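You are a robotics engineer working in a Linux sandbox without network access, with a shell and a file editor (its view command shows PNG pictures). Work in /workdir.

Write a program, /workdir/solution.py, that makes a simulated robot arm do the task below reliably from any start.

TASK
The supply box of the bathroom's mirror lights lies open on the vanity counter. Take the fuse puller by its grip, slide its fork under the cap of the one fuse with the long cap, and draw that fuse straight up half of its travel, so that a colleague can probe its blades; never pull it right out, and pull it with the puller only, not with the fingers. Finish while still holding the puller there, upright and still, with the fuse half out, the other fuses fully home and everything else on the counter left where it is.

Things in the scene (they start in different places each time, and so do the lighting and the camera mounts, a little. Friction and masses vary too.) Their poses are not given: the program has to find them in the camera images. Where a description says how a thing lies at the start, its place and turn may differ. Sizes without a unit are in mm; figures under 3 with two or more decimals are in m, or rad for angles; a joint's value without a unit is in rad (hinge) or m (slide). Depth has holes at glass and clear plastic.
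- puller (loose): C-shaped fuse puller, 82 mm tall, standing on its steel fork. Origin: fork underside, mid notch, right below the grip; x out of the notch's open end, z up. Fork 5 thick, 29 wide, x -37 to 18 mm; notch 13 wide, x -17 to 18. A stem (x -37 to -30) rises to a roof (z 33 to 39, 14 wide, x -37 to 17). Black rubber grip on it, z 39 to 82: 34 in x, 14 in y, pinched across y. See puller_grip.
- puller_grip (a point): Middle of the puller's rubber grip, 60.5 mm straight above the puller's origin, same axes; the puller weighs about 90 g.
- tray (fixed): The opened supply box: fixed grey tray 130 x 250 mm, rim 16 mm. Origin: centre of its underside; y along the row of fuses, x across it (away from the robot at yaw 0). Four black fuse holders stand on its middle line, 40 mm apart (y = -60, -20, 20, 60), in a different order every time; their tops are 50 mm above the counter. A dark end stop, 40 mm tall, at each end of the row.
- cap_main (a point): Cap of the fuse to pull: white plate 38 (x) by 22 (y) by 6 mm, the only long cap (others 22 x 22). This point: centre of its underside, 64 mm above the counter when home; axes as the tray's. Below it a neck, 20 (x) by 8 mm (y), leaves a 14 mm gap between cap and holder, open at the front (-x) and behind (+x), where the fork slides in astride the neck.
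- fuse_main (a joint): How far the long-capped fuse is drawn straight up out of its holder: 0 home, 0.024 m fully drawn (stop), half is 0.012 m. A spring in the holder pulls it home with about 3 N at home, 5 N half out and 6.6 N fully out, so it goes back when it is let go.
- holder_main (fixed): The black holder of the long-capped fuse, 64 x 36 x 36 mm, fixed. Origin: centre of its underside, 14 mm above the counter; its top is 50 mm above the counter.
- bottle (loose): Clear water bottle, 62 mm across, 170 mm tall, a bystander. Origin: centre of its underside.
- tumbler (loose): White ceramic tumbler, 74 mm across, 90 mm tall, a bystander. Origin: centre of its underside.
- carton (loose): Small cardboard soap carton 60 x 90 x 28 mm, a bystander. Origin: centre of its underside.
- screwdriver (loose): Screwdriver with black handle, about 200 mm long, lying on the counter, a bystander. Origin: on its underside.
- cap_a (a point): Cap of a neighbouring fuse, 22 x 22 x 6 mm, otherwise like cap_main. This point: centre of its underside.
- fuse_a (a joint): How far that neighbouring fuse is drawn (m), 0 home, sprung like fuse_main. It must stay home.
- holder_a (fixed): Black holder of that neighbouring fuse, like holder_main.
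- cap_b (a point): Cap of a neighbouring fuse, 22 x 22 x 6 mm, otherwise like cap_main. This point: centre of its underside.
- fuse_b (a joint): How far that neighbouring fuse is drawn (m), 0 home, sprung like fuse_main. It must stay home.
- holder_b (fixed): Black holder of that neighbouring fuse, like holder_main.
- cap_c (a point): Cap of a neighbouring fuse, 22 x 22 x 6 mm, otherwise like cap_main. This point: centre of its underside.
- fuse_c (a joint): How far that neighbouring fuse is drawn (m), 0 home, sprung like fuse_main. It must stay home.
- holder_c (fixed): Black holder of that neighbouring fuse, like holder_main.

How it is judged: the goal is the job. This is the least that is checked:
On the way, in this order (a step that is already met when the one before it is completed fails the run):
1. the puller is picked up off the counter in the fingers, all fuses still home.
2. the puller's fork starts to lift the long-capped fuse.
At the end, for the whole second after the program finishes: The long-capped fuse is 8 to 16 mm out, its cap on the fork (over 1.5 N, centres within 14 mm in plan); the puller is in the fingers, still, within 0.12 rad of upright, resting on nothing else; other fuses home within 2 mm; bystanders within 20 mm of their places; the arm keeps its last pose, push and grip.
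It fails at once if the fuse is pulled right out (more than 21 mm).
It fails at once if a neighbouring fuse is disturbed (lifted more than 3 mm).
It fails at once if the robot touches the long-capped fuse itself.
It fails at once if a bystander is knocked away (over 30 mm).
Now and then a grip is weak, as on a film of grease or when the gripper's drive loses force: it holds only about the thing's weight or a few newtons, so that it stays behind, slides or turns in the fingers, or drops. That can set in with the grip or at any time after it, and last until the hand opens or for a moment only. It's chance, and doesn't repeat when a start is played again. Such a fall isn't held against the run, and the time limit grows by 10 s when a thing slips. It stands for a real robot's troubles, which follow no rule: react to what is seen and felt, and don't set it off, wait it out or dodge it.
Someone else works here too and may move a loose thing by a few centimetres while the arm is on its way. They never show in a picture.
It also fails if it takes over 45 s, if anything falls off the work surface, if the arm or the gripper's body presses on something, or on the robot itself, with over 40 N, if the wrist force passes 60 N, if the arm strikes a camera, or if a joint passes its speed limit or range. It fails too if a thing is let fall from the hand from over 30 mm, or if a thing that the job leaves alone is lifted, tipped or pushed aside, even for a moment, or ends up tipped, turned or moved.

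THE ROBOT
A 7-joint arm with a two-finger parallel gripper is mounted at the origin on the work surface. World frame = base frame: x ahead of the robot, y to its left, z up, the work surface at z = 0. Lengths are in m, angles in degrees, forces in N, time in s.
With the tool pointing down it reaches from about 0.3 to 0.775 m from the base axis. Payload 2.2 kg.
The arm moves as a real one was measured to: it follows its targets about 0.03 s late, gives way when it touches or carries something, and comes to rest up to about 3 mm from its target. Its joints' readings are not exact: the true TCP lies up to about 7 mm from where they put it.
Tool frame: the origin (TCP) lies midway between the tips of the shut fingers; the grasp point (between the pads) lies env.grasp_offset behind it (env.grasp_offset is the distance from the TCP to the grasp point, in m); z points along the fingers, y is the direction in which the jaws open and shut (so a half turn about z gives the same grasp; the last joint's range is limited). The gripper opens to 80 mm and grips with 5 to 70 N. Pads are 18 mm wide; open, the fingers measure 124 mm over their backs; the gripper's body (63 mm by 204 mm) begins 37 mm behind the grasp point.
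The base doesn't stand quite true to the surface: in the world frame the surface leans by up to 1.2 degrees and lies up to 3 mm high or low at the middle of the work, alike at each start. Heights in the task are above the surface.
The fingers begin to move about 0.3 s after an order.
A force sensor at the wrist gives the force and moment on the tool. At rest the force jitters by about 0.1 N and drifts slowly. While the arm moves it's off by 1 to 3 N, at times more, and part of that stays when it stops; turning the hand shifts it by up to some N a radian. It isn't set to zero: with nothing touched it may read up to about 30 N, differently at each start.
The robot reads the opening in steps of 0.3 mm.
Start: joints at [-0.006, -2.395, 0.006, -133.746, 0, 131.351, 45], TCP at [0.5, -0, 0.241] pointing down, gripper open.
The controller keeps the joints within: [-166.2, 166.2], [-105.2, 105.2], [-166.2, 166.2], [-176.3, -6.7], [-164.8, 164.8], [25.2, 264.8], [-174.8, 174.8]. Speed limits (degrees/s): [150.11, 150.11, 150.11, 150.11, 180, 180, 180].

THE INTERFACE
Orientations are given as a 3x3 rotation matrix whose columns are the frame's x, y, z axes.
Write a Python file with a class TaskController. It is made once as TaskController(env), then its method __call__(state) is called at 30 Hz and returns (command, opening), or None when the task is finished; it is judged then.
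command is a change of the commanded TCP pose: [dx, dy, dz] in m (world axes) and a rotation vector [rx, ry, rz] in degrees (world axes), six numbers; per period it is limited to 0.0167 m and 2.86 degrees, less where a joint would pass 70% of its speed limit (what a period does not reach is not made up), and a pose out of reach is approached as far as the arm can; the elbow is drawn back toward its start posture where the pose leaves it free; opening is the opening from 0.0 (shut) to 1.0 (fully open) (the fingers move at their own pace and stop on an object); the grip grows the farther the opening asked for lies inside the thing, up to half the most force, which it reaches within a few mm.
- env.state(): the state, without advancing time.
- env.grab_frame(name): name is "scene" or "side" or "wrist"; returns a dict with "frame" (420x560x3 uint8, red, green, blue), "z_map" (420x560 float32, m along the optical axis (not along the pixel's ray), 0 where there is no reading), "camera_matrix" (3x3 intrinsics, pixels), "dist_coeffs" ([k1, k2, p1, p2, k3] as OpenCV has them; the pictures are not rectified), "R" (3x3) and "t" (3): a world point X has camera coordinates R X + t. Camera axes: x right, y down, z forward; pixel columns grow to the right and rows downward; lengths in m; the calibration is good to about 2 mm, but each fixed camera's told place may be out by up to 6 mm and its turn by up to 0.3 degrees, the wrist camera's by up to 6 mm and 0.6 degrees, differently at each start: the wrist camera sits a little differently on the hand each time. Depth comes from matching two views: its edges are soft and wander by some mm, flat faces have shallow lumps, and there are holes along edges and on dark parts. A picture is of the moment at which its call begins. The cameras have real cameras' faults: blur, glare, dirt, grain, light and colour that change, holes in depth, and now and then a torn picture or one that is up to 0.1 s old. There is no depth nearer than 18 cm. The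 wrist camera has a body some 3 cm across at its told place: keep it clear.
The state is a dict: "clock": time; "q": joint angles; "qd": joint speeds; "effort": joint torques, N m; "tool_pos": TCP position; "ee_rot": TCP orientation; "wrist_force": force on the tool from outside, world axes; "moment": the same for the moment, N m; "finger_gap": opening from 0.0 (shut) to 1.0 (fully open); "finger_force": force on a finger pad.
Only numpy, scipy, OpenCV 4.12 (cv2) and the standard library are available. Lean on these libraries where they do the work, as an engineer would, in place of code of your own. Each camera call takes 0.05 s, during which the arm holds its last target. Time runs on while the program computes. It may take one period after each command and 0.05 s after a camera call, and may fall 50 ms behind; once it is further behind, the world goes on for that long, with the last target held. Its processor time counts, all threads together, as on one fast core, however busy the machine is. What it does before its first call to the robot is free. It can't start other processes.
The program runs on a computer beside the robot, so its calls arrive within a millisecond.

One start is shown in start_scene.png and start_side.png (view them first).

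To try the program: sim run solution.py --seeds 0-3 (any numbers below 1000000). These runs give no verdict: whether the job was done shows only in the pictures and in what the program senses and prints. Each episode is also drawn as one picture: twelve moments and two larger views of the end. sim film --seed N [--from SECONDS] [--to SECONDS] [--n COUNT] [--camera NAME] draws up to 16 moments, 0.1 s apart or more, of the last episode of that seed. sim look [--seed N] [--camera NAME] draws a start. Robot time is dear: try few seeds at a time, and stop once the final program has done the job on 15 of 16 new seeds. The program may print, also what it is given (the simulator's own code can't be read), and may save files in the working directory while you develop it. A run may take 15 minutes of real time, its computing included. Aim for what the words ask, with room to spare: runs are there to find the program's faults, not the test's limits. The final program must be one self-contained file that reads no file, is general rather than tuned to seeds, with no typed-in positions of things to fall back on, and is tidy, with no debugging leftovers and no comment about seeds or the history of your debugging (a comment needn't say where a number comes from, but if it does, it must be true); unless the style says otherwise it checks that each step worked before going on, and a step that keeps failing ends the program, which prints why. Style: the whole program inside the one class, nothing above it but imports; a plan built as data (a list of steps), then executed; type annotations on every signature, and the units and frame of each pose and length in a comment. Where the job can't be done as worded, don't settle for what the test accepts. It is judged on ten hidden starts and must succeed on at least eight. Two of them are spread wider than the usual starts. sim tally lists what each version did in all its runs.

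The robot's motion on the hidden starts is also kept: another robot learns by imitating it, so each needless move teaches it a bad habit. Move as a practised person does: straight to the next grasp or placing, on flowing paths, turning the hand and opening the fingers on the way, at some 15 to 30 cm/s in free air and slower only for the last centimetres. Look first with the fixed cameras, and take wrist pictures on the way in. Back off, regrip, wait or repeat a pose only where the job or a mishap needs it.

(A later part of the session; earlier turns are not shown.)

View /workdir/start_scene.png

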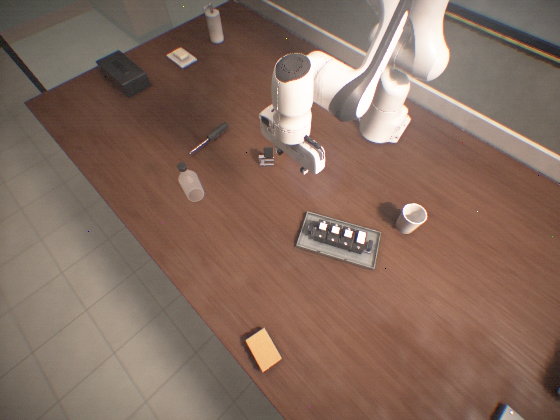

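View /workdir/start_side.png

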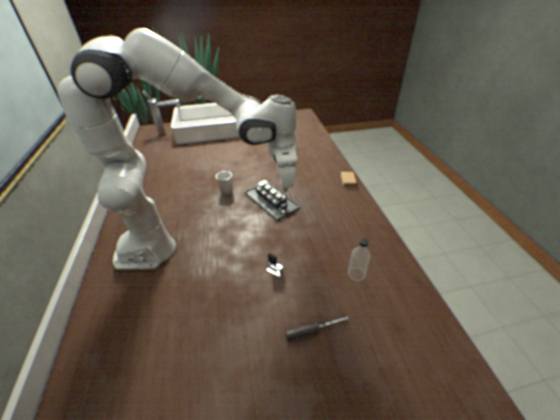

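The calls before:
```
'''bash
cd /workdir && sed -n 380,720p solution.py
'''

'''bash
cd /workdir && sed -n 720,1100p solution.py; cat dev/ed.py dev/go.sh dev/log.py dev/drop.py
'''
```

```text
        return bool(self.grasp[1] or abs(np.sin(self.grasp[0])) > 0.5)

    def _fuse_aim(self, stand_off: float, height: float) -> np.ndarray:
        """Aim that puts the held puller's origin stand_off (m) short of the long cap, height (m) above the counter."""
        turns = np.round((self.heading - self.tray[3]) / np.pi)
        aim = np.r_[0.0, 0.0, 0.0, self.tray[3] + np.pi * turns, 0.0]
        puller = self._frame(aim) @ self.FLIP @ self.held
        cap = self._apply(self._frame(self.tray), np.array([0, self.SLOTS[self.long_votes.argmax()], height]))
        aim[:3] = cap - stand_off * np.r_[puller[:2, 0], 0] - puller[:3, 3]
        return aim

    def _choose_grasp(self) -> bool:
        """Picks the clear grasp with the least turning; one across the grip's narrow side if there is any."""
        def cost(grasp: tuple[float, float]) -> float:
            yaw = self.puller[3] + grasp[0]
            onward = abs((yaw - self.tray[3] + np.pi / 2) % np.pi - np.pi / 2)
            return abs(yaw - self.aim[3]) + onward + 10 * abs(np.sin(grasp[0])) + 40 * abs(grasp[1])

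        grasps = sorted(product(np.arange(-8, 9) * np.pi / 2, (0.0, -0.3, 0.3, -0.55, 0.55, -0.75)), key=cost)
        if self._fallen():  # leaning over the grip's end, from where the hand can tilt on until the puller stands
            grasps = [(turn, -0.8) for turn in (0.0, 2 * np.pi, -2 * np.pi)]
        for margin, self.grasp in product((self.MARGIN, self.MARGIN / 2), grasps):
            aim = self._grasp_aim()
            if self._reachable(aim) and self._clearance([aim]) >= margin:
                return True
        return False

    def _plan_carry(self) -> bool:
        """Starts the quickest clear path to the fuse, entering from the front or from behind."""
        options = []
        for self.heading in self.tray[3] + np.pi * np.arange(-2, 3):
            above, start = self._fuse_aim(0.075, self.CARRY_Z), self._fuse_aim(self.STAND_OFF, self.ENTRY_Z)
            if self._reachable(above) and self._clearance([start, self._fuse_aim(0.0, self.ENTRY_Z)]) > self.MARGIN / 2:
                options += [(legs + [(start, 0.13)], self.heading) for legs in self._crossings(above)]
        best = self._first_clear([legs for legs, _ in options])
        if best is None:
            return False
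        self.heading = options[best][1]
        self._follow(self._route(options[best][0]))
        return True

    def _crossings(self, goal: np.ndarray) -> list[list[Leg]]:
        """Ways up and over to an aim: straight or bowed to a side, level or from higher up."""
        ways = []
        across = np.array([self.aim[1] - goal[1], goal[0] - self.aim[0], 0, 0, 0])
        across /= max(np.linalg.norm(across), 1e-6)
        for extra, bow, share in product((0.0, 0.05, 0.11), (0.0, -0.05, 0.05, -0.1, 0.1), (0.35, 0.65)):
            top = self._at_height(self.aim, goal[2] + extra)
            middle = self._at_height(top + share * (goal - top) + bow * across, top[2])
            if self._reachable(middle):
                ways.append([(top, 0.22), (middle, self.FAST), (goal, self.FAST)])
        return ways

    def _first_clear(self, ways: list[list[Leg]]) -> Optional[int]:
        """Index of the quickest way that comes no nearer to a bystander than it must."""
        for index in np.argsort([self._timetable(legs)[0][-1] for legs in ways]):
            room = min(2 * self.MARGIN, self._clearance([self.aim, ways[index][-1][0]]) - 0.003)
            if self._clearance(self._route(ways[index])[::10]) >= room:
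                return int(index)
        return None

    def _reachable(self, aim: np.ndarray) -> bool:
        """Whether the arm's length and the range of its last joint allow the aim."""
        return bool(0.3 < np.hypot(*aim[:2]) < 0.765 and -2.15 < aim[3] - np.arctan2(aim[1], aim[0]) < 3.65)

    def _hand_boxes(self, gap: float) -> np.ndarray:
        """Fingertips, finger roots, body and camera as boxes in the tool frame, m, for an opening in m."""
        fingers = np.array([[[-0.011, gap / 2 - 0.003, -0.020], [0.011, gap / 2 + 0.016, 0.001]],
                            [[-0.014, gap / 2 - 0.003, -0.046], [0.014, gap / 2 + 0.026, -0.016]]])
        rest = [[[-0.032, -0.102, -0.125], [0.032, 0.102, -0.045]], [[0.03, -0.02, -0.125], [0.095, 0.02, -0.073]]]
        return np.concatenate([fingers, np.sort(fingers * [1, -1, 1], axis=1), rest])

    def _clearance(self, aims: Sequence[np.ndarray]) -> float:
        """Least distance (m) of the hand and its load from the bystanders over the aims."""
        boxes = self._hand_boxes(0.056 if self.held is None else self._gap())
        if self.held is not None:
            corners = self._apply(self.held, self._corners(self.PULLER))
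            boxes = np.concatenate([boxes, [[corners.min(0), corners.max(0)]]])
        low = self._fallen() and self.held is None
        obstacles, least = np.vstack([self.obstacles, self.clutter]) if low else self.obstacles, 1.0
        for aim in aims:
            near = obstacles[np.linalg.norm(obstacles - aim[:3], axis=1) < 0.2]
            points = self._apply(np.linalg.inv(self._frame(aim) @ self.FLIP), near)[:, None]
            outside = np.maximum(boxes[:, 0] - points, points - boxes[:, 1]).clip(0)
            least = np.linalg.norm(outside, axis=2).min(initial=least)
        return float(least)

    # ------------------------------------------------------------------ motion

    def _timetable(self, legs: list[Leg]) -> tuple[np.ndarray, np.ndarray]:
        """Times (s) and aims of the corners of a way that starts at the present aim."""
        aims = np.array([self.aim] + [aim for aim, _ in legs])
        steps = np.diff(aims, axis=0)
        wrist = abs(steps[:, 3] - np.diff(np.arctan2(aims[:, 1], aims[:, 0])))  # turn of the last joint
        turns = np.maximum(np.hypot(steps[:, 3], 1.3 * steps[:, 4]), wrist / 1.2)
        times = np.maximum(np.linalg.norm(steps[:, :3], axis=1) / [speed for _, speed in legs], turns / self.TURN_RATE)
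        return np.r_[0, np.cumsum(times + 1e-6)], aims

    def _route(self, legs: list[Leg]) -> np.ndarray:
        """Aims along the legs. Averaging over one sway rounds the corners and keeps the arm from swinging."""
        times, aims = self._timetable(legs)
        clock = np.arange(-self.SWAY / 2, times[-1] + self.SWAY / 2 + 2 * self.TICK, self.TICK)
        sharp = np.stack([np.interp(clock, times, column) for column in aims.T], axis=1)
        return ndimage.uniform_filter1d(sharp, int(self.SWAY / self.TICK), axis=0, mode="nearest")

    def _path_at(self, ahead: float) -> np.ndarray:
        """Aim some time (s) further along the path."""
        return self.path[int(np.clip(round((self.progress + ahead) / self.TICK), 0, len(self.path) - 1))]

    def _follow(self, path: np.ndarray) -> None:
        """Starts a path, letting the motion under way fade into it."""
        velocity = (self._path_at(self.TICK) - self.aim) / self.TICK
        times = np.arange(len(path))[:, None] * self.TICK
        self.path, self.progress = np.vstack([path + velocity * times * np.exp(-times / 0.07), path[-1]]), 0.0

    def _steer(self, change: np.ndarray) -> None:
        """Shifts the rest of the path smoothly by a change of aim."""
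        duration = max(self.SWAY, np.linalg.norm(change[:3]) / 0.15)
        extra = int(max(self.progress + duration - len(self.path) * self.TICK, 0) / self.TICK) + 2
        self.path = np.pad(self.path, ((0, extra), (0, 0)), mode="edge")
        ramp = (np.arange(len(self.path)) * self.TICK - self.progress) / duration
        self.path = self.path + ramp.clip(0, 1)[:, None] * change

    def _halt(self, aim: np.ndarray) -> None:
        self.aim, self.path, self.progress = aim, aim[None], 0.0

    def _move(self, legs: list[Leg]) -> Task:
        self._follow(self._route(legs))
        while self._time_left() > 0:
            yield

    def _until(self, done: Callable[[], bool], patience: float) -> Task:
        """Lets the motion run until done, for at most patience (s)."""
        deadline = self.state["clock"] + patience
        while not done() and self.state["clock"] < deadline:
            yield

    def _close(self, width: float) -> Task:
        """Closes the fingers; true if they press on a thing of that width (m)."""
        self.opening = 0.0
        yield from self._until(lambda: self.state["finger_force"] > 25 and self._time_left() == 0, 1.2)
        return abs(self._gap() - width) < 0.004 and self.state["finger_force"] > 15

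    def _time_left(self) -> float:
        return max((len(self.path) - 1) * self.TICK - self.progress, 0.0)

    def _descending_below(self, height: float) -> bool:
        """Whether the hand is on its last way down, with the TCP below height (m)."""
        return bool(self._path_at(0.05)[2] + 0.001 < self.aim[2] < height
                    and np.linalg.norm(self.aim[:2] - self.path[-1, :2]) < 0.04)

    def _command(self) -> np.ndarray:
        """Change of the commanded pose (m and degrees, base axes) that keeps the TCP on the path."""
        elapsed = min(self.state["clock"] - self.commanded_at, 0.09)
        if (abs(self.state["qd"]) > 0.6 * self.JOINT_SPEEDS).any():  # the controller drops what it cannot reach
            behind = self._difference(self.sent, self.counter @ self.tool)
            self.sent = self._shifted(self.sent, self._limited(behind, 0.014, 0.08) - behind)
            elapsed *= np.linalg.norm(self._lag()[:3]) < 0.012 and np.linalg.norm(self._lag()[3:]) < 0.1
        self.progress += elapsed
        self.commanded_at, self.aim = self.state["clock"], self._path_at(0.0)
        motion = self._path_at(0.05) - self._path_at(-0.15)
        calm = np.repeat([np.linalg.norm(motion[:3]) < 0.015, True], 3) & (np.linalg.norm(motion[3:]) < 0.03)
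        self.trim = (self.trim + 0.11 * calm * self._lag()).clip(-self.MAX_TRIM, self.MAX_TRIM)
        target = self.counter @ self._frame(self._path_at(self.lead)) @ self.FLIP
        step = self._limited(self._difference(self._shifted(target, self.trim), self.sent), 0.0165, 0.0497)
        self.sent = self._shifted(self.sent, step)
        return np.r_[step[:3], np.degrees(step[3:])]

    # ------------------------------------------------------------------ the arm's own senses

    def _sense(self, state: dict[str, Any]) -> None:
        self.state = state
        tool = np.eye(4)
        tool[:3, :3], tool[:3, 3] = state["ee_rot"], state["tool_pos"]
        self.tool = np.linalg.inv(self.counter) @ tool

    def _lag(self) -> np.ndarray:
        """Shift (m) and turn (rad) from the tool to where it should be by now."""
        return self._difference(self._frame(self._path_at(-0.06)) @ self.FLIP, self.tool)

    def _gap(self) -> float:
        """Opening of the fingers, m."""
        return 0.080 * self.state["finger_gap"]

    def _fork(self) -> np.ndarray:
        """Origin of the held puller, m."""
        return (self.tool @ self.held)[:3, 3]

    def _stand_off(self) -> float:
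        """Distance in plan of the held puller's origin from the long cap's centre, m."""
        return float(np.linalg.norm(self.tool[:2, 3] - self._fuse_aim(0.0, self.ENTRY_Z)[:2]))

    def _grip_fault(self) -> Optional[str]:
        if self._gap() < 0.008:
            return "the puller fell"
        return "the puller slipped" if self.state["finger_force"] < 10 else None

    # ------------------------------------------------------------------ pictures

    def _look(self) -> Task:
        """Takes a wrist picture. The command first runs ahead by half the call's pause, so the arm flows on."""
        self.lead = 0.025
        yield
        self.lead = 0.0
        return self._grab("wrist")

    def _grab(self, name: str) -> SimpleNamespace:
        """A picture with its camera's frame and the counter's plane as that camera sees it."""
        shot = self.env.grab_frame(name)
        if name not in self.rays:
            x, y = cv2.initInverseRectificationMap(shot["camera_matrix"], shot["dist_coeffs"], None, np.eye(3),
                                                   shot["z_map"].shape[::-1], cv2.CV_32FC1)
            self.rays[name] = np.dstack([x, y, np.ones_like(x)])
        frame = np.eye(4)
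        frame[:3, :3] = shot["R"].T
        frame[:3, 3] = shot["R"].T @ ((self.mount if name == "wrist" else 0) - shot["t"])
        view = SimpleNamespace(wrist=name == "wrist", image=shot["frame"], depth=shot["z_map"], rays=self.rays[name],
                               matrix=shot["camera_matrix"], lens=shot["dist_coeffs"],
                               frame=np.linalg.inv(self.counter) @ frame)
        if view.wrist and self.camera is not None:
            view.depth = cv2.medianBlur(view.depth, 3)
            view.tool = view.frame @ np.linalg.inv(self.camera)
        self._fit_plane(view)
        return view

    def _project(self, view: SimpleNamespace, points: np.ndarray) -> np.ndarray:
        """Pixels (column, row) of points (m) in an array of any shape."""
        local = self._apply(np.linalg.inv(view.frame), points).astype(np.float32)
        x, y = (np.clip(local[..., axis] / np.maximum(local[..., 2], 0.01), -1.2, 1.2) for axis in (0, 1))
        k1, k2, _, _, k3 = view.lens.tolist()  # the tangential terms move a pixel by less than 0.2
        r2 = x * x + y * y
        radial = 1 + r2 * (k1 + r2 * (k2 + r2 * k3))
        (fx, _, cx), (_, fy, cy), _ = view.matrix.tolist()
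        return np.stack([fx * x * radial + cx, fy * y * radial + cy], axis=-1)

    def _cloud(self, view: SimpleNamespace, stride: int) -> np.ndarray:
        """Points (m) of every stride-th pixel that has depth."""
        depth = view.depth[::stride, ::stride]
        points = (view.rays[::stride, ::stride] * depth[..., None]).reshape(-1, 3)
        return self._apply(view.frame.astype(np.float32), points.compress(depth.ravel() > 0, axis=0))

    def _fit_plane(self, view: SimpleNamespace) -> None:
        """Gives the view the counter's plane z = a x + b y + c (m) and its height under a point."""
        points = self._cloud(view, 5)
        keep = (abs(points[:, 0] - 0.52) < 0.33) & (abs(points[:, 1]) < 0.55) & (abs(points[:, 2]) < 0.045)
        if self.tray is not None:
            keep &= ~self._over_tray(points, 0.015)
        points = points[keep]
        view.plane = np.array([0, 0, np.percentile(points[:, 2], 35) if len(points) else self.floor])
        basis = np.c_[points[:, :2], np.ones(len(points))]
        for band in (0.008, 0.004, 0.002, 0.0012) if view.wrist else (0.012, 0.007, 0.005):
            near = abs(points[:, 2] - basis @ view.plane) < band
            if near.sum() > 50:
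                view.plane = np.linalg.lstsq(basis[near], points[near, 2], rcond=None)[0]
        view.level = lambda point: float(view.plane @ [point[0], point[1], 1])

    def _level_counter(self, views: list[SimpleNamespace]) -> None:
        """Sets the counter frame from the fixed cameras' planes."""
        a, b, c = np.mean([view.plane for view in views], axis=0)
        self.counter[:3, :3] = Rotation.align_vectors([[-a, -b, 1]], [[0, 0, 1]])[0].as_matrix()
        self.counter[2, 3] = c
        for view in views:
            view.frame = np.linalg.inv(self.counter) @ view.frame
            self._fit_plane(view)
        self._sense(self.env.state())
        self._halt(np.r_[self.tool[:3, 3], self.aim[3:]])

    def _calibrate_mount(self, view: SimpleNamespace) -> None:
        """Finds how the wrist camera sits from the outline that the wide-open fingers leave in its depth."""
        holes = cv2.morphologyEx((view.depth[270:] == 0).astype(np.uint8), cv2.MORPH_OPEN, np.ones((5, 5)))
        marks = []
        for half in (holes[:, 279::-1], holes[:, 280:]):
            top = np.argmax(half[:, :200].sum(1) > 20)
            inner = np.argmax(half[top + 8:top + 68], axis=1).mean()
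            marks.append([inner, 270 + np.argmax(half[:, int(inner) + 12:int(inner) + 50], axis=0).mean()])
        (left, left_top), (right, right_top) = marks
        nominal = np.array([279.0, 318.0, 246.7])  # pixels: middle column, tips' row and gap with a true mount
        seen = np.array([279.5 + (right - left) / 2, (left_top + right_top) / 2, left + right + 1])
        if (abs(seen - nominal) > [30, 35, 22]).any():
            seen = nominal
        told, true = (0.111 * nominal[2] / gap * np.linalg.solve(view.matrix, [column, row, 1])
                      for column, row, gap in (nominal, seen))  # the fingertips are 0.111 m deep
        self.mount, self.finger_row = told - true, seen[1]
        view.frame, view.tool = view.frame @ self._frame(np.r_[self.mount, 0]), self.tool
        self.camera = np.linalg.inv(view.tool) @ view.frame

    def _map_counter(self, views: list[SimpleNamespace]) -> tuple[list[SimpleNamespace], np.ndarray]:
        """Lumps over 35 mm tall, and a grid of x, y and mean height (m; nan where unseen)."""
        cell, corner, shape = 0.005, np.array([0.17, -0.6]), (150, 240)  # m; x, y of the first cell, m; cells
        top, total, count = (np.zeros(shape[0] * shape[1]) for _ in range(3))
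        for view in views:
            x, y, z = self._cloud(view, 1).T
            height = z - view.plane[0] * x - view.plane[1] * y - view.plane[2]
            i, j = (x - corner[0]) / cell, (y - corner[1]) / cell
            keep = (abs(height - 0.09) < 0.11) & (i > 0) & (j > 0) & (i < shape[0]) & (j < shape[1])
            index, height = i[keep].astype(int) * shape[1] + j[keep].astype(int), height[keep]
            np.maximum.at(top, index, height)
            total += np.bincount(index, height, top.size)
            count += np.bincount(index, minlength=top.size)
        top = top.reshape(shape)
        total, count = (ndimage.uniform_filter(layer.reshape(shape), 3) for layer in (total, count))
        xy = corner + cell * (np.moveaxis(np.indices(shape), 0, -1) + 0.5)
        solid = ndimage.binary_closing(ndimage.binary_opening(top > 0.035, np.ones((2, 2))), np.ones((3, 3)))
        labels, number = ndimage.label(solid, np.ones((3, 3)))
        lumps = []
        for label in range(1, number + 1):
            spots, heights = xy[labels == label], top[labels == label]
            tall = np.percentile(heights, 90)
            _, sides, angle = cv2.minAreaRect(spots.astype(np.float32))
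            if len(spots) > 6:
                lumps.append(SimpleNamespace(xy=spots[heights > 0.7 * tall].mean(0), top=tall, length=max(sides),
                                             width=min(sides), across=np.radians(angle + 90 * (sides[0] > sides[1]))))
        return lumps, np.dstack([xy, total / np.where(count > 0.3, count, np.nan)])

    def _note_bystanders(self, lumps: list[SimpleNamespace], relief: np.ndarray) -> None:
        """Keeps points on whatever the hand must not touch, and the spots where the puller can stand."""
        xy, heights = relief[..., :2], relief[..., 2]
        puller = self._apply(self._puller_frame(), self.BULK)[:2]
        own = np.linalg.norm(xy - puller, axis=2) < (0.06 if self._fallen() else 0.045)
        free = ((heights < 0.006) | own) & ~self._over_tray(xy, 0.0)
        roomy = (ndimage.distance_transform_edt(free) * 0.005 > 0.05) & (abs(np.linalg.norm(xy, axis=2) - 0.53) < 0.19)
        self.clutter = relief[(heights > 0.012) & ~own]
        self.obstacles, self.bystanders = np.zeros((0, 3)), np.zeros((0, 2, 3))
        for lump in lumps:
            if self._over_tray(lump.xy, 0.0) or lump.top < 0.05 or np.linalg.norm(lump.xy - puller) < 0.03:
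                continue
            radius = max(lump.length / 2, 0.031)  # of the clear bottle only the cap has depth
            angle, height = np.meshgrid(np.linspace(0, 2 * np.pi, 20, endpoint=False), np.linspace(0.02, lump.top, 12))
            ring = np.dstack([lump.xy[0] + radius * np.cos(angle), lump.xy[1] + radius * np.sin(angle), height])
            self.obstacles = np.vstack([self.obstacles, ring.reshape(-1, 3)])
            box = [np.r_[lump.xy - radius - 0.008, 0], np.r_[lump.xy + radius + 0.008, lump.top]]
            self.bystanders = np.concatenate([self.bystanders, [box]])
            roomy &= np.linalg.norm(xy - lump.xy, axis=2) > radius + 0.13
        self.spots = xy[roomy]

    # ------------------------------------------------------------------ matching shapes to depth

    def _match(self, view: SimpleNamespace, boxes: np.ndarray, guess: np.ndarray, turns: np.ndarray,
               reach: float, cell: float, levels: Sequence[float], posture: np.ndarray) -> np.ndarray:
        """For each turn (rad) from the guessed place, the best [merit, agreement, x, y] within reach (m).
```

```text

        The picture is resampled on a level grid (cell, m) and compared with the boxes' rendering on
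        whether each ray ends above each of the levels (m above the counter). Agreement is the overlap of the two, 0 to 1.
        """
        eye, floor = view.frame[:3, 3], view.level(guess)
        middle = self._frame(np.r_[guess[:2], floor + 0.035, guess[3]])
        frames = [self._frame(np.r_[guess[:2], floor, guess[3] + turn]) @ posture for turn in turns]
        corners = np.concatenate([self._apply(frame, self._corners(boxes)) for frame in frames]) - eye
        outline = self._apply(np.linalg.inv(middle), eye + corners * (middle[2, 3] - eye[2]) / corners[:, 2:])
        pad = int(np.ceil(reach / cell))
        axes = [np.arange(outline[:, k].min() - 0.012 - pad * cell, outline[:, k].max() + 0.012 + pad * cell, cell)
                for k in (0, 1)]
        grid = self._apply(middle, np.stack(np.meshgrid(*axes, [0.0], indexing="ij"), axis=-1)[:, :, 0])
        signs = self._signs(view, grid, levels)
        rays = (grid - eye)[pad:-pad, pad:-pad]
        rim = np.ones((int(0.006 / cell) * 2 + 1,) * 2, np.uint8)  # in the sharp wrist depth a shape must stand free
        rows = []
        for frame in frames:
            height = eye[2] + self._cast(boxes, frame, eye, rays) * rays[..., 2] - floor
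            shapes = [(height > level).astype(np.float32) for level in levels]
            patterns = [cv2.GaussianBlur(shape, None, 1.0) - 0.6 * view.wrist * cv2.blur(shape, rim.shape) for shape in shapes]
            gain = sum(cv2.matchTemplate(sign, pattern, cv2.TM_CCORR) for sign, pattern in zip(signs, patterns))
            i, j = np.unravel_index(gain.argmax(), gain.shape)
            seen = np.array(signs)[:, i:i + height.shape[0], j:j + height.shape[1]]
            ideal = np.array(patterns) * shapes
            shown = max((shapes * abs(seen)).sum(), 0.2 * np.sum(shapes))
            surplus = sum(((sign > 0) & (cv2.dilate(shape, rim) == 0)).sum() for sign, shape in zip(seen[1:], shapes[1:]))
            agreement = (shapes * (seen > 0)).sum() / (shown + surplus)
            offset = cell * np.array([self._peak(gain[:, j]) - pad, self._peak(gain[i]) - pad, 0])
            rows.append([gain[i, j] + np.sum(patterns) - ideal.sum(), agreement, *self._apply(middle, offset)[:2]])
        return np.array(rows)

    def _signs(self, view: SimpleNamespace, grid: np.ndarray, levels: Sequence[float]) -> list[np.ndarray]:
        """Per level (m above the counter): 1 where the ray through a grid point ends above it, -1 below, 0 unknown."""
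        eye = view.frame[:3, 3]
        depth = cv2.remap(view.depth, self._project(view, grid), None, cv2.INTER_NEAREST, borderValue=-1)
        rays = (grid - eye) / ((grid - eye) @ view.frame[:3, 2])[..., None]
        ends = eye + rays * np.maximum(depth, self.NEAR)[..., None]
        height = ends[..., 2] - ends[..., :2] @ view.plane[:2] - view.plane[2]
        measured = (depth > 0) & (height < 0.1)
        too_near = (depth == 0) & (height < 0.09)  # a hole there is a thing at least this high
        if view.wrist:
            own = self._cast(self._hand_boxes(self._gap())[:-1], view.tool, eye, rays) < np.inf
            if self.held is not None:
                own |= self._cast(self.PULLER + [[-0.003], [0.003]], view.tool @ self.held, eye, rays) < np.inf
            glass = self._cast(self.bystanders, np.eye(4), eye, rays) < np.inf
            measured, too_near = measured & ~own, too_near & ~own & ~glass
        return [((measured | too_near) & (height > level)).astype(np.float32) - (measured & (height <= level))
                for level in levels]

    def _locate(self, views: list[SimpleNamespace], boxes: np.ndarray, guess: np.ndarray, turns: np.ndarray,
                reach: float, cell: float, levels: Sequence[float],
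                posture: np.ndarray = np.eye(4)) -> tuple[np.ndarray, float]:
        """Place and agreement of the best match over the views; arguments as for _match."""
        rows = np.array([self._match(view, boxes, guess, turns, reach, cell, levels, posture) for view in views])
        scores = rows[..., 0].mean(0)
        best = rows[:, scores.argmax()]
        xy = np.average(best[:, 2:], axis=0, weights=best[:, 1].clip(0.01) ** 2)
        yaw = guess[3] + np.interp(self._peak(scores), np.arange(len(turns)), turns)
        return np.r_[xy, np.mean([view.level(xy) for view in views]), yaw], float(best[:, 1].max())

    def _tray_boxes(self, long_slot: Optional[int]) -> np.ndarray:
        """The tray with its holders and caps, as boxes in its frame, m."""
        boxes = list(self.TRAY)
        for slot, y in enumerate(self.SLOTS):
            half = 0.019 if slot == long_slot else 0.011
            boxes += [[[-0.032, y - 0.018, 0.014], [0.032, y + 0.018, self.HOLDER_Z]],
                      [[-half, y - 0.011, 0.064], [half, y + 0.011, 0.070]]]
        return np.array(boxes)

    def _find_tray(self, views: list[SimpleNamespace], lumps: list[SimpleNamespace]) -> None:
        """Sets the tray's place from the fixed cameras, then from the wrist camera if that sees enough of it."""
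        rows = [lump for lump in lumps if 0.13 < lump.length < 0.26 and 0.05 < lump.top < 0.09]
        if not rows:
            return
        row = max(rows, key=lambda lump: lump.length * lump.width)
        guess = np.r_[row.xy, 0, (row.across + np.pi / 2) % np.pi - np.pi / 2]
        places = [self._locate([view], self._tray_boxes(None)[5:], guess, np.linspace(-0.14, 0.14, 5), 0.02, 0.003,
                               (0.028, 0.06))[0] for view in views[:2]]
        self.tray = np.mean(places, axis=0)
        self._vote_long_cap(views[0], places[0], 0.5)
        self._fit_plane(views[2])
        self.tray[2] = self.floor = views[2].level(views[2].tool[:3, 3])
        self._refine_tray(views[2])

    def _refine_tray(self, view: SimpleNamespace) -> bool:
        """Updates the tray's place from a wrist picture; false if it does not fit."""
        place, boxes = self.tray, self._tray_boxes(int(self.long_votes.argmax()))
        for turn, reach, cell in ((0.035, 0.015, 0.0025), (0.012, 0.004, 0.0013)):
            place, score = self._locate([view], boxes, place, turn * np.arange(-1, 2), reach, cell, (0.011, 0.025, 0.06))
        print("tray", place, score)
        if score < 0.7:
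            return False
        self.tray = place
        self._vote_long_cap(view, place, 1.0)
        return True

    def _long_cap_known(self) -> bool:
        second, first = np.sort(self.long_votes)[-2:]
        return bool(first - second > 0.25)

    def _vote_long_cap(self, view: SimpleNamespace, tray: np.ndarray, weight: float) -> None:
        """Adds, for each slot, how much of a long cap's two ends the depth shows."""
        ends = np.array(list(product((-0.017, -0.015, 0.015, 0.017), np.linspace(-0.008, 0.008, 5), [0.069])))
        points = self._apply(self._frame(tray), ends + self.SLOTS[:, None, None] * [0, 1, 0])
        self.long_votes += weight * self._signs(view, points, [0.061])[0].mean(1)

    def _find_standing_puller(self, views: list[SimpleNamespace], lumps: list[SimpleNamespace]) -> bool:
        """Sets the puller's place from the fixed cameras."""
        turns = np.radians(np.arange(-180, 180, 15))
        fits = [self._locate(views, self.PULLER, np.r_[lump.xy, 0, 0], turns, 0.012, 0.003, (0.008, 0.025, 0.055))
                for lump in lumps if 0.066 < lump.top < 0.1 and lump.width < 0.05 and lump.length < 0.075
                and np.hypot(*lump.xy) < 0.8 and not self._over_tray(lump.xy, 0.0)]
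        place, score = max(fits, key=lambda fit: fit[1], default=(None, 0.0))
        print("puller", place, score)
        if score < 0.8:
            return False
        self.puller, self.posture = self._at_height(place, self.floor), np.eye(4)
        return True

    def _find_fallen_puller(self, view: SimpleNamespace) -> bool:
        """Looks in a wrist picture for the puller lying on the counter on either side, its back or its front."""
        points = self._cloud(view, 2)
        heights = points[:, 2] - points[:, :2] @ view.plane[:2] - view.plane[2]
        points = points[(heights > 0.005) & (heights < 0.06) & ~self._over_tray(points, 0.004)]
        cell, edges = 0.003, np.arange(-0.3, 0.3, 0.003)  # m; about the TCP, m
        filled = np.histogram2d(*(points[:, :2] - view.tool[:2, 3]).T, bins=[edges, edges])[0] > 0
        labels, number = ndimage.label(ndimage.binary_closing(filled), np.ones((3, 3)))
        fits = []
        for label in range(1, number + 1):
            spots = view.tool[:2, 3] + edges[np.argwhere(labels == label)] + cell / 2
            length = max(cv2.minAreaRect(spots.astype(np.float32))[1])
            if 0.001 < len(spots) * cell ** 2 < 0.0036 and 0.07 < length < 0.115:  # the puller's size, m2 and m
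                fits += self._fit_lying(view, spots.mean(0))
        place, score, posture = max(fits, key=lambda fit: fit[1], default=(None, 0.0, None))
        if score < 0.85:
            return False
        self.puller, self.posture = place, posture
        return True

    def _fit_lying(self, view: SimpleNamespace, centre: np.ndarray) -> list[tuple[np.ndarray, float, np.ndarray]]:
        """Place, agreement and posture for each way of lying that puts the puller's bulk at centre (x, y, m)."""
        turns, fits = np.radians(np.arange(-180, 180, 15)), []
        for quarter in range(4):
            lean = 1.663 if quarter % 2 else np.pi / 2  # on a side, the wide fork props that end up, rad
            posture = self._frame(np.array([0, 0, 0, 0, -lean])) @ self._frame(np.array([0, 0, 0, quarter * np.pi / 2]))
            posture[:3, 3] = -self.GRIP_Z * posture[0, 2], 0, -self._apply(posture, self._corners(self.PULLER))[:, 2].min()
            place, _ = self._locate([view], self.PULLER, np.r_[centre, 0, 0], turns, 0.03, 0.003, self.LYING_LEVELS, posture)
            place, score = self._polish(view, place, posture)
            bulk = self._apply(self._frame(place) @ posture, self.BULK)[:2]
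            print("fallen", quarter, place, score, np.linalg.norm(bulk - centre))
            if np.linalg.norm(bulk - centre) < 0.015:
                fits.append((place, score, posture))
        return fits

    def _polish(self, view: SimpleNamespace, place: np.ndarray, posture: np.ndarray) -> tuple[np.ndarray, float]:
        """Exact place and agreement of the puller in a wrist picture, from a rough place."""
        levels = self.STANDING_LEVELS if posture[2, 2] > 0.5 else self.LYING_LEVELS
        for turn in (0.15, 0.05):
            place, score = self._locate([view], self.PULLER, place, turn * np.arange(-1, 2), 0.004, 0.001, levels, posture)
        return place, score

    def _refine_puller(self, view: SimpleNamespace) -> bool:
        """Updates the puller's place from a wrist picture; false if it is not there."""
        levels = self.LYING_LEVELS if self._fallen() else self.STANDING_LEVELS
        for spread, reach in ((0.2, 0.012), (0.5, 0.05)):  # rad, m: nearby first, then as far as it may have been moved
            turns = np.linspace(-spread, spread, 5)
            place, _ = self._locate([view], self.PULLER, self.puller, turns, reach, 0.003, levels, self.posture)
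            place, score = self._polish(view, place, self.posture)
            print("wrist puller", place, score)
            if score > 0.9:
                break
        if score < 0.75:
            return False
        place[2] = max(place[2], self.puller[2] - 0.002)  # an old picture on the way down shows the counter too low
        self.puller = place
        return True

    # ------------------------------------------------------------------ the puller in the fingers

    def _silhouette(self, view: SimpleNamespace) -> np.ndarray:
        """Mask of where the held puller should show in a wrist picture, above the fingertips."""
        window = np.s_[120:int(self.finger_row) - 6, 190:370]
        mask = np.zeros(view.depth.shape, bool)
        mask[window] = self._cast(self.PULLER, np.linalg.inv(self.camera) @ self.held, np.zeros(3), view.rays[window]) < np.inf
        return mask

    def _outline_shift(self, view: SimpleNamespace) -> tuple[float, float]:
        """Columns and rows (pixels) by which the hole that the held puller leaves in the depth is out of place."""
        model, hole = self._silhouette(view), view.depth == 0
        top = np.argmax(model.any(1))
        columns = np.flatnonzero(ndimage.binary_erosion(model[top + 6], iterations=3))
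        down = np.median(np.argmin(model[top + 12::-1, columns], 0) - np.argmin(hole[top + 12::-1, columns], 0))
        left, right, rows = columns[0] + 3, columns[-1] - 3, slice(top + 6, top + 56)
        sides = [np.argmin(mask[rows, right:], 1) - np.argmin(mask[rows, left::-1], 1) for mask in (hole, model)]
        return float(np.sort(sides[0] - sides[1])[12:-12].mean() / 2), float(down)

    def _sits_right(self, view: SimpleNamespace) -> bool:
        """Whether the puller, seen against the counter, is still where it was gripped; refines that sideways."""
        across, down = self._outline_shift(view)
        print("outline", across, down)
        self.outline = down if self.outline is None else self.outline
        if not -3.5 < down < 5.5 or abs(down - self.outline) > 3 or abs(across) > 5:
            return False
        self.held[1, 3] += across * 0.156 / view.matrix[0, 0]  # the fork is 0.156 m deep
        return True

    def _grip_edges(self, view: SimpleNamespace) -> np.ndarray:
        """Downward darkening in a strip of the picture whose row 60 is where the black grip should begin."""
        foot = np.array([0.017 * np.sign(self.held[0, 0]), 0, 0.039])  # its edge toward the camera, puller frame, m
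        column, row = self._project(view, self._apply(view.tool @ self.held, foot)).round().astype(int)
        grey = view.image[row - 56:row + 54, column - 16:column + 17].mean(2, dtype=np.float32)
        return -ndimage.gaussian_filter(np.log(grey + 25), 1.2, order=(1, 0))

    def _creep(self) -> Task:
        """Rows (pixels) by which the puller has moved in the wrist picture since its fork went under the cap."""
        for _ in range(2):  # a doubtful picture may be torn, so a second one decides
            edges = self._grip_edges((yield from self._look()))
            fit = cv2.matchTemplate(edges, self.reference[31:76], cv2.TM_CCOEFF_NORMED)[:, 0]
            creep = self._peak(fit) - 31 if fit.max() > 0.5 else np.inf
            print("creep", creep, fit.max())
            if abs(creep) < self.MAX_CREEP:
                break
        return creep

    # ------------------------------------------------------------------ geometry

    def _over_tray(self, points: np.ndarray, border: float) -> np.ndarray:
        """Which points (x, y, m) lie in plan within the tray and a border (m) round it."""
        local = (points[..., :2] - self.tray[:2]) @ self._frame(self.tray)[:2, :2]
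        return (abs(local) < np.array([0.065, 0.125]) + border).all(-1)

    @staticmethod
    def _frame(pose: np.ndarray) -> np.ndarray:
        """Frame of a place or an aim, z up."""
        tilt = pose[4] if len(pose) > 4 else 0.0
        cy, sy, ct, st = np.cos(pose[3]), np.sin(pose[3]), np.cos(tilt), np.sin(tilt)
        return np.array([[cy * ct, -sy, cy * st, pose[0]], [sy * ct, cy, sy * st, pose[1]],
                         [-st, 0, ct, pose[2]], [0, 0, 0, 1]])

    @staticmethod
    def _difference(frame: np.ndarray, other: np.ndarray) -> np.ndarray:
        """Shift (m) and rotation vector (rad) from the other frame to the frame."""
        return np.r_[frame[:3, 3] - other[:3, 3], Rotation.from_matrix(frame[:3, :3] @ other[:3, :3].T).as_rotvec()]

    @staticmethod
    def _limited(step: np.ndarray, shift: float, turn: float) -> np.ndarray:
        """The step with its shift cut to at most shift (m) and its rotation vector to at most turn (rad)."""
        return np.r_[step[:3] * shift / max(np.linalg.norm(step[:3]), shift),
                     step[3:] * turn / max(np.linalg.norm(step[3:]), turn)]

    @staticmethod
    def _shifted(frame: np.ndarray, step: np.ndarray) -> np.ndarray:
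        """The frame after a shift (m) and a rotation vector (rad)."""
        moved = np.eye(4)
        moved[:3, :3], moved[:3, 3] = Rotation.from_rotvec(step[3:]).as_matrix() @ frame[:3, :3], frame[:3, 3] + step[:3]
        return moved

    @staticmethod
    def _yaw(frame: np.ndarray) -> float:
        return float(np.arctan2(frame[1, 0], frame[0, 0]))

    @staticmethod
    def _apply(frame: np.ndarray, points: np.ndarray) -> np.ndarray:
        return (points.reshape(-1, 3) @ frame[:3, :3].T + frame[:3, 3]).reshape(points.shape)

    @staticmethod
    def _at_height(aim: np.ndarray, z: float) -> np.ndarray:
        return np.r_[aim[:2], z, aim[3:]]

    @staticmethod
    def _corners(boxes: np.ndarray) -> np.ndarray:
        return np.concatenate([boxes[:, corner, range(3)] for corner in product((0, 1), repeat=3)])

    @staticmethod
    def _cast(boxes: np.ndarray, frame: np.ndarray, eye: np.ndarray, rays: np.ndarray) -> np.ndarray:
        """Multiple of each ray from the eye at which it meets the boxes (given in frame); inf for a miss."""
        walls = (boxes - (eye - frame[:3, 3]) @ frame[:3, :3]).astype(np.float32)
        inverse = 1 / (np.ascontiguousarray(frame[:3, :3].T @ rays.reshape(-1, 3).T, np.float32) + 1e-9)
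        first = np.full(inverse.shape[1], np.inf, np.float32)
        for low, high in walls[..., None]:
            one, other = low * inverse, high * inverse
            enter, leave = np.minimum(one, other).max(0), np.maximum(one, other).min(0)
            np.minimum(first, enter, out=first, where=(enter < leave) & (enter > 0))
        return first.reshape(rays.shape[:-1])

    @staticmethod
    def _peak(values: np.ndarray) -> float:
        """Index of the greatest value, refined by a parabola."""
        index = int(values.argmax())
        if not 0 < index < len(values) - 1:
            return float(index)
        before, here, after = values[index - 1:index + 2]
        return index + 0.5 * float((after - before) / max(2 * here - before - after, 1e-9))
s=open('/workdir/solution.py').read()
def cut(a,b,new):
    global s
    i=s.index(a); j=s.index(b,i); s=s[:i]+new+s[j:]
def rep(a,b):
    global s
    assert a in s,a
    s=s.replace(a,b)
def save(): open('/workdir/solution.py','w').write(s)
#!/bin/bash
sim run ${2:-dev/log.py} --seeds $1 | sed -E 's/([0-9]\.[0-9]{4})[0-9]+/\1/g; s/\(forces smoothed[^)]*\)//' | grep -v drawn, | tee -a dev/runs.txt
import sys,time,os,pickle; sys.path.insert(0,'/workdir')
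import numpy as np
from solution import TaskController as TC
np.set_printoptions(suppress=True,precision=4,linewidth=200)
class Env:
    def __init__(s,env,c): s.env=env; s.c=c; s.grasp_offset=env.grasp_offset
    def state(s): return s.env.state()
    def grab_frame(s,n):
        st=s.env.state(); sh=s.env.grab_frame(n); c=s.c
        pickle.dump(('img',n,c.label(),sh,st,{k:(v.copy() if isinstance(v,np.ndarray) else v) for k,v in c.__dict__.items() if k in('counter','camera','mount','finger_row','floor','tray','long_votes','puller','held','grasp','heading','posture','bystanders')}),c.f); c.f.flush(); return sh
class TaskController(TC):
    def __init__(s,env):
        s.tag='r%d'%(time.time()*1000%1e8+os.getpid()); s.f=open(f'/workdir/data/{s.tag}.pkl','wb'); print(s.tag)
        super().__init__(Env(env,s))
    def label(s):
        try: return s.program.gi_frame.f_locals['step'].__name__
        except Exception: return 'end'
    def __call__(s,st):
        r=super().__call__(st)
        fork=s._fork()-np.r_[0,0,s.tray[2]] if s.held is not None else None
        pickle.dump(('st',st,s.counter@s._frame(s.aim),s.label(),s.trim.copy(),fork),s.f); s.f.flush()
        return r
    def _sense(s,st):
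        super()._sense(st)
        f=st['finger_force']; 
        if s.held is not None and abs(f-getattr(s,'_f',35))>2.5: print('   ff %.2f %.0f gap %.1f'%(st['clock'],f,st['finger_gap']*80)); s._f=f
import sys; sys.path.insert(0,'/workdir/dev')
import numpy as np, json
from log import TaskController as TC
CFG=json.load(open('/workdir/dev/fault.json'))
class TaskController(TC):
    t0=None
    def __call__(s,st):
        r=super().__call__(st)
        if r is None: return r
        if s.t0 is None and s.label()==CFG['step']: s.t0=st['clock']+CFG['after']
        if s.t0 is not None and s.t0<=st['clock']<s.t0+CFG['for'] and s.opening==0: return r[0],CFG['gap']/80
        return r
```

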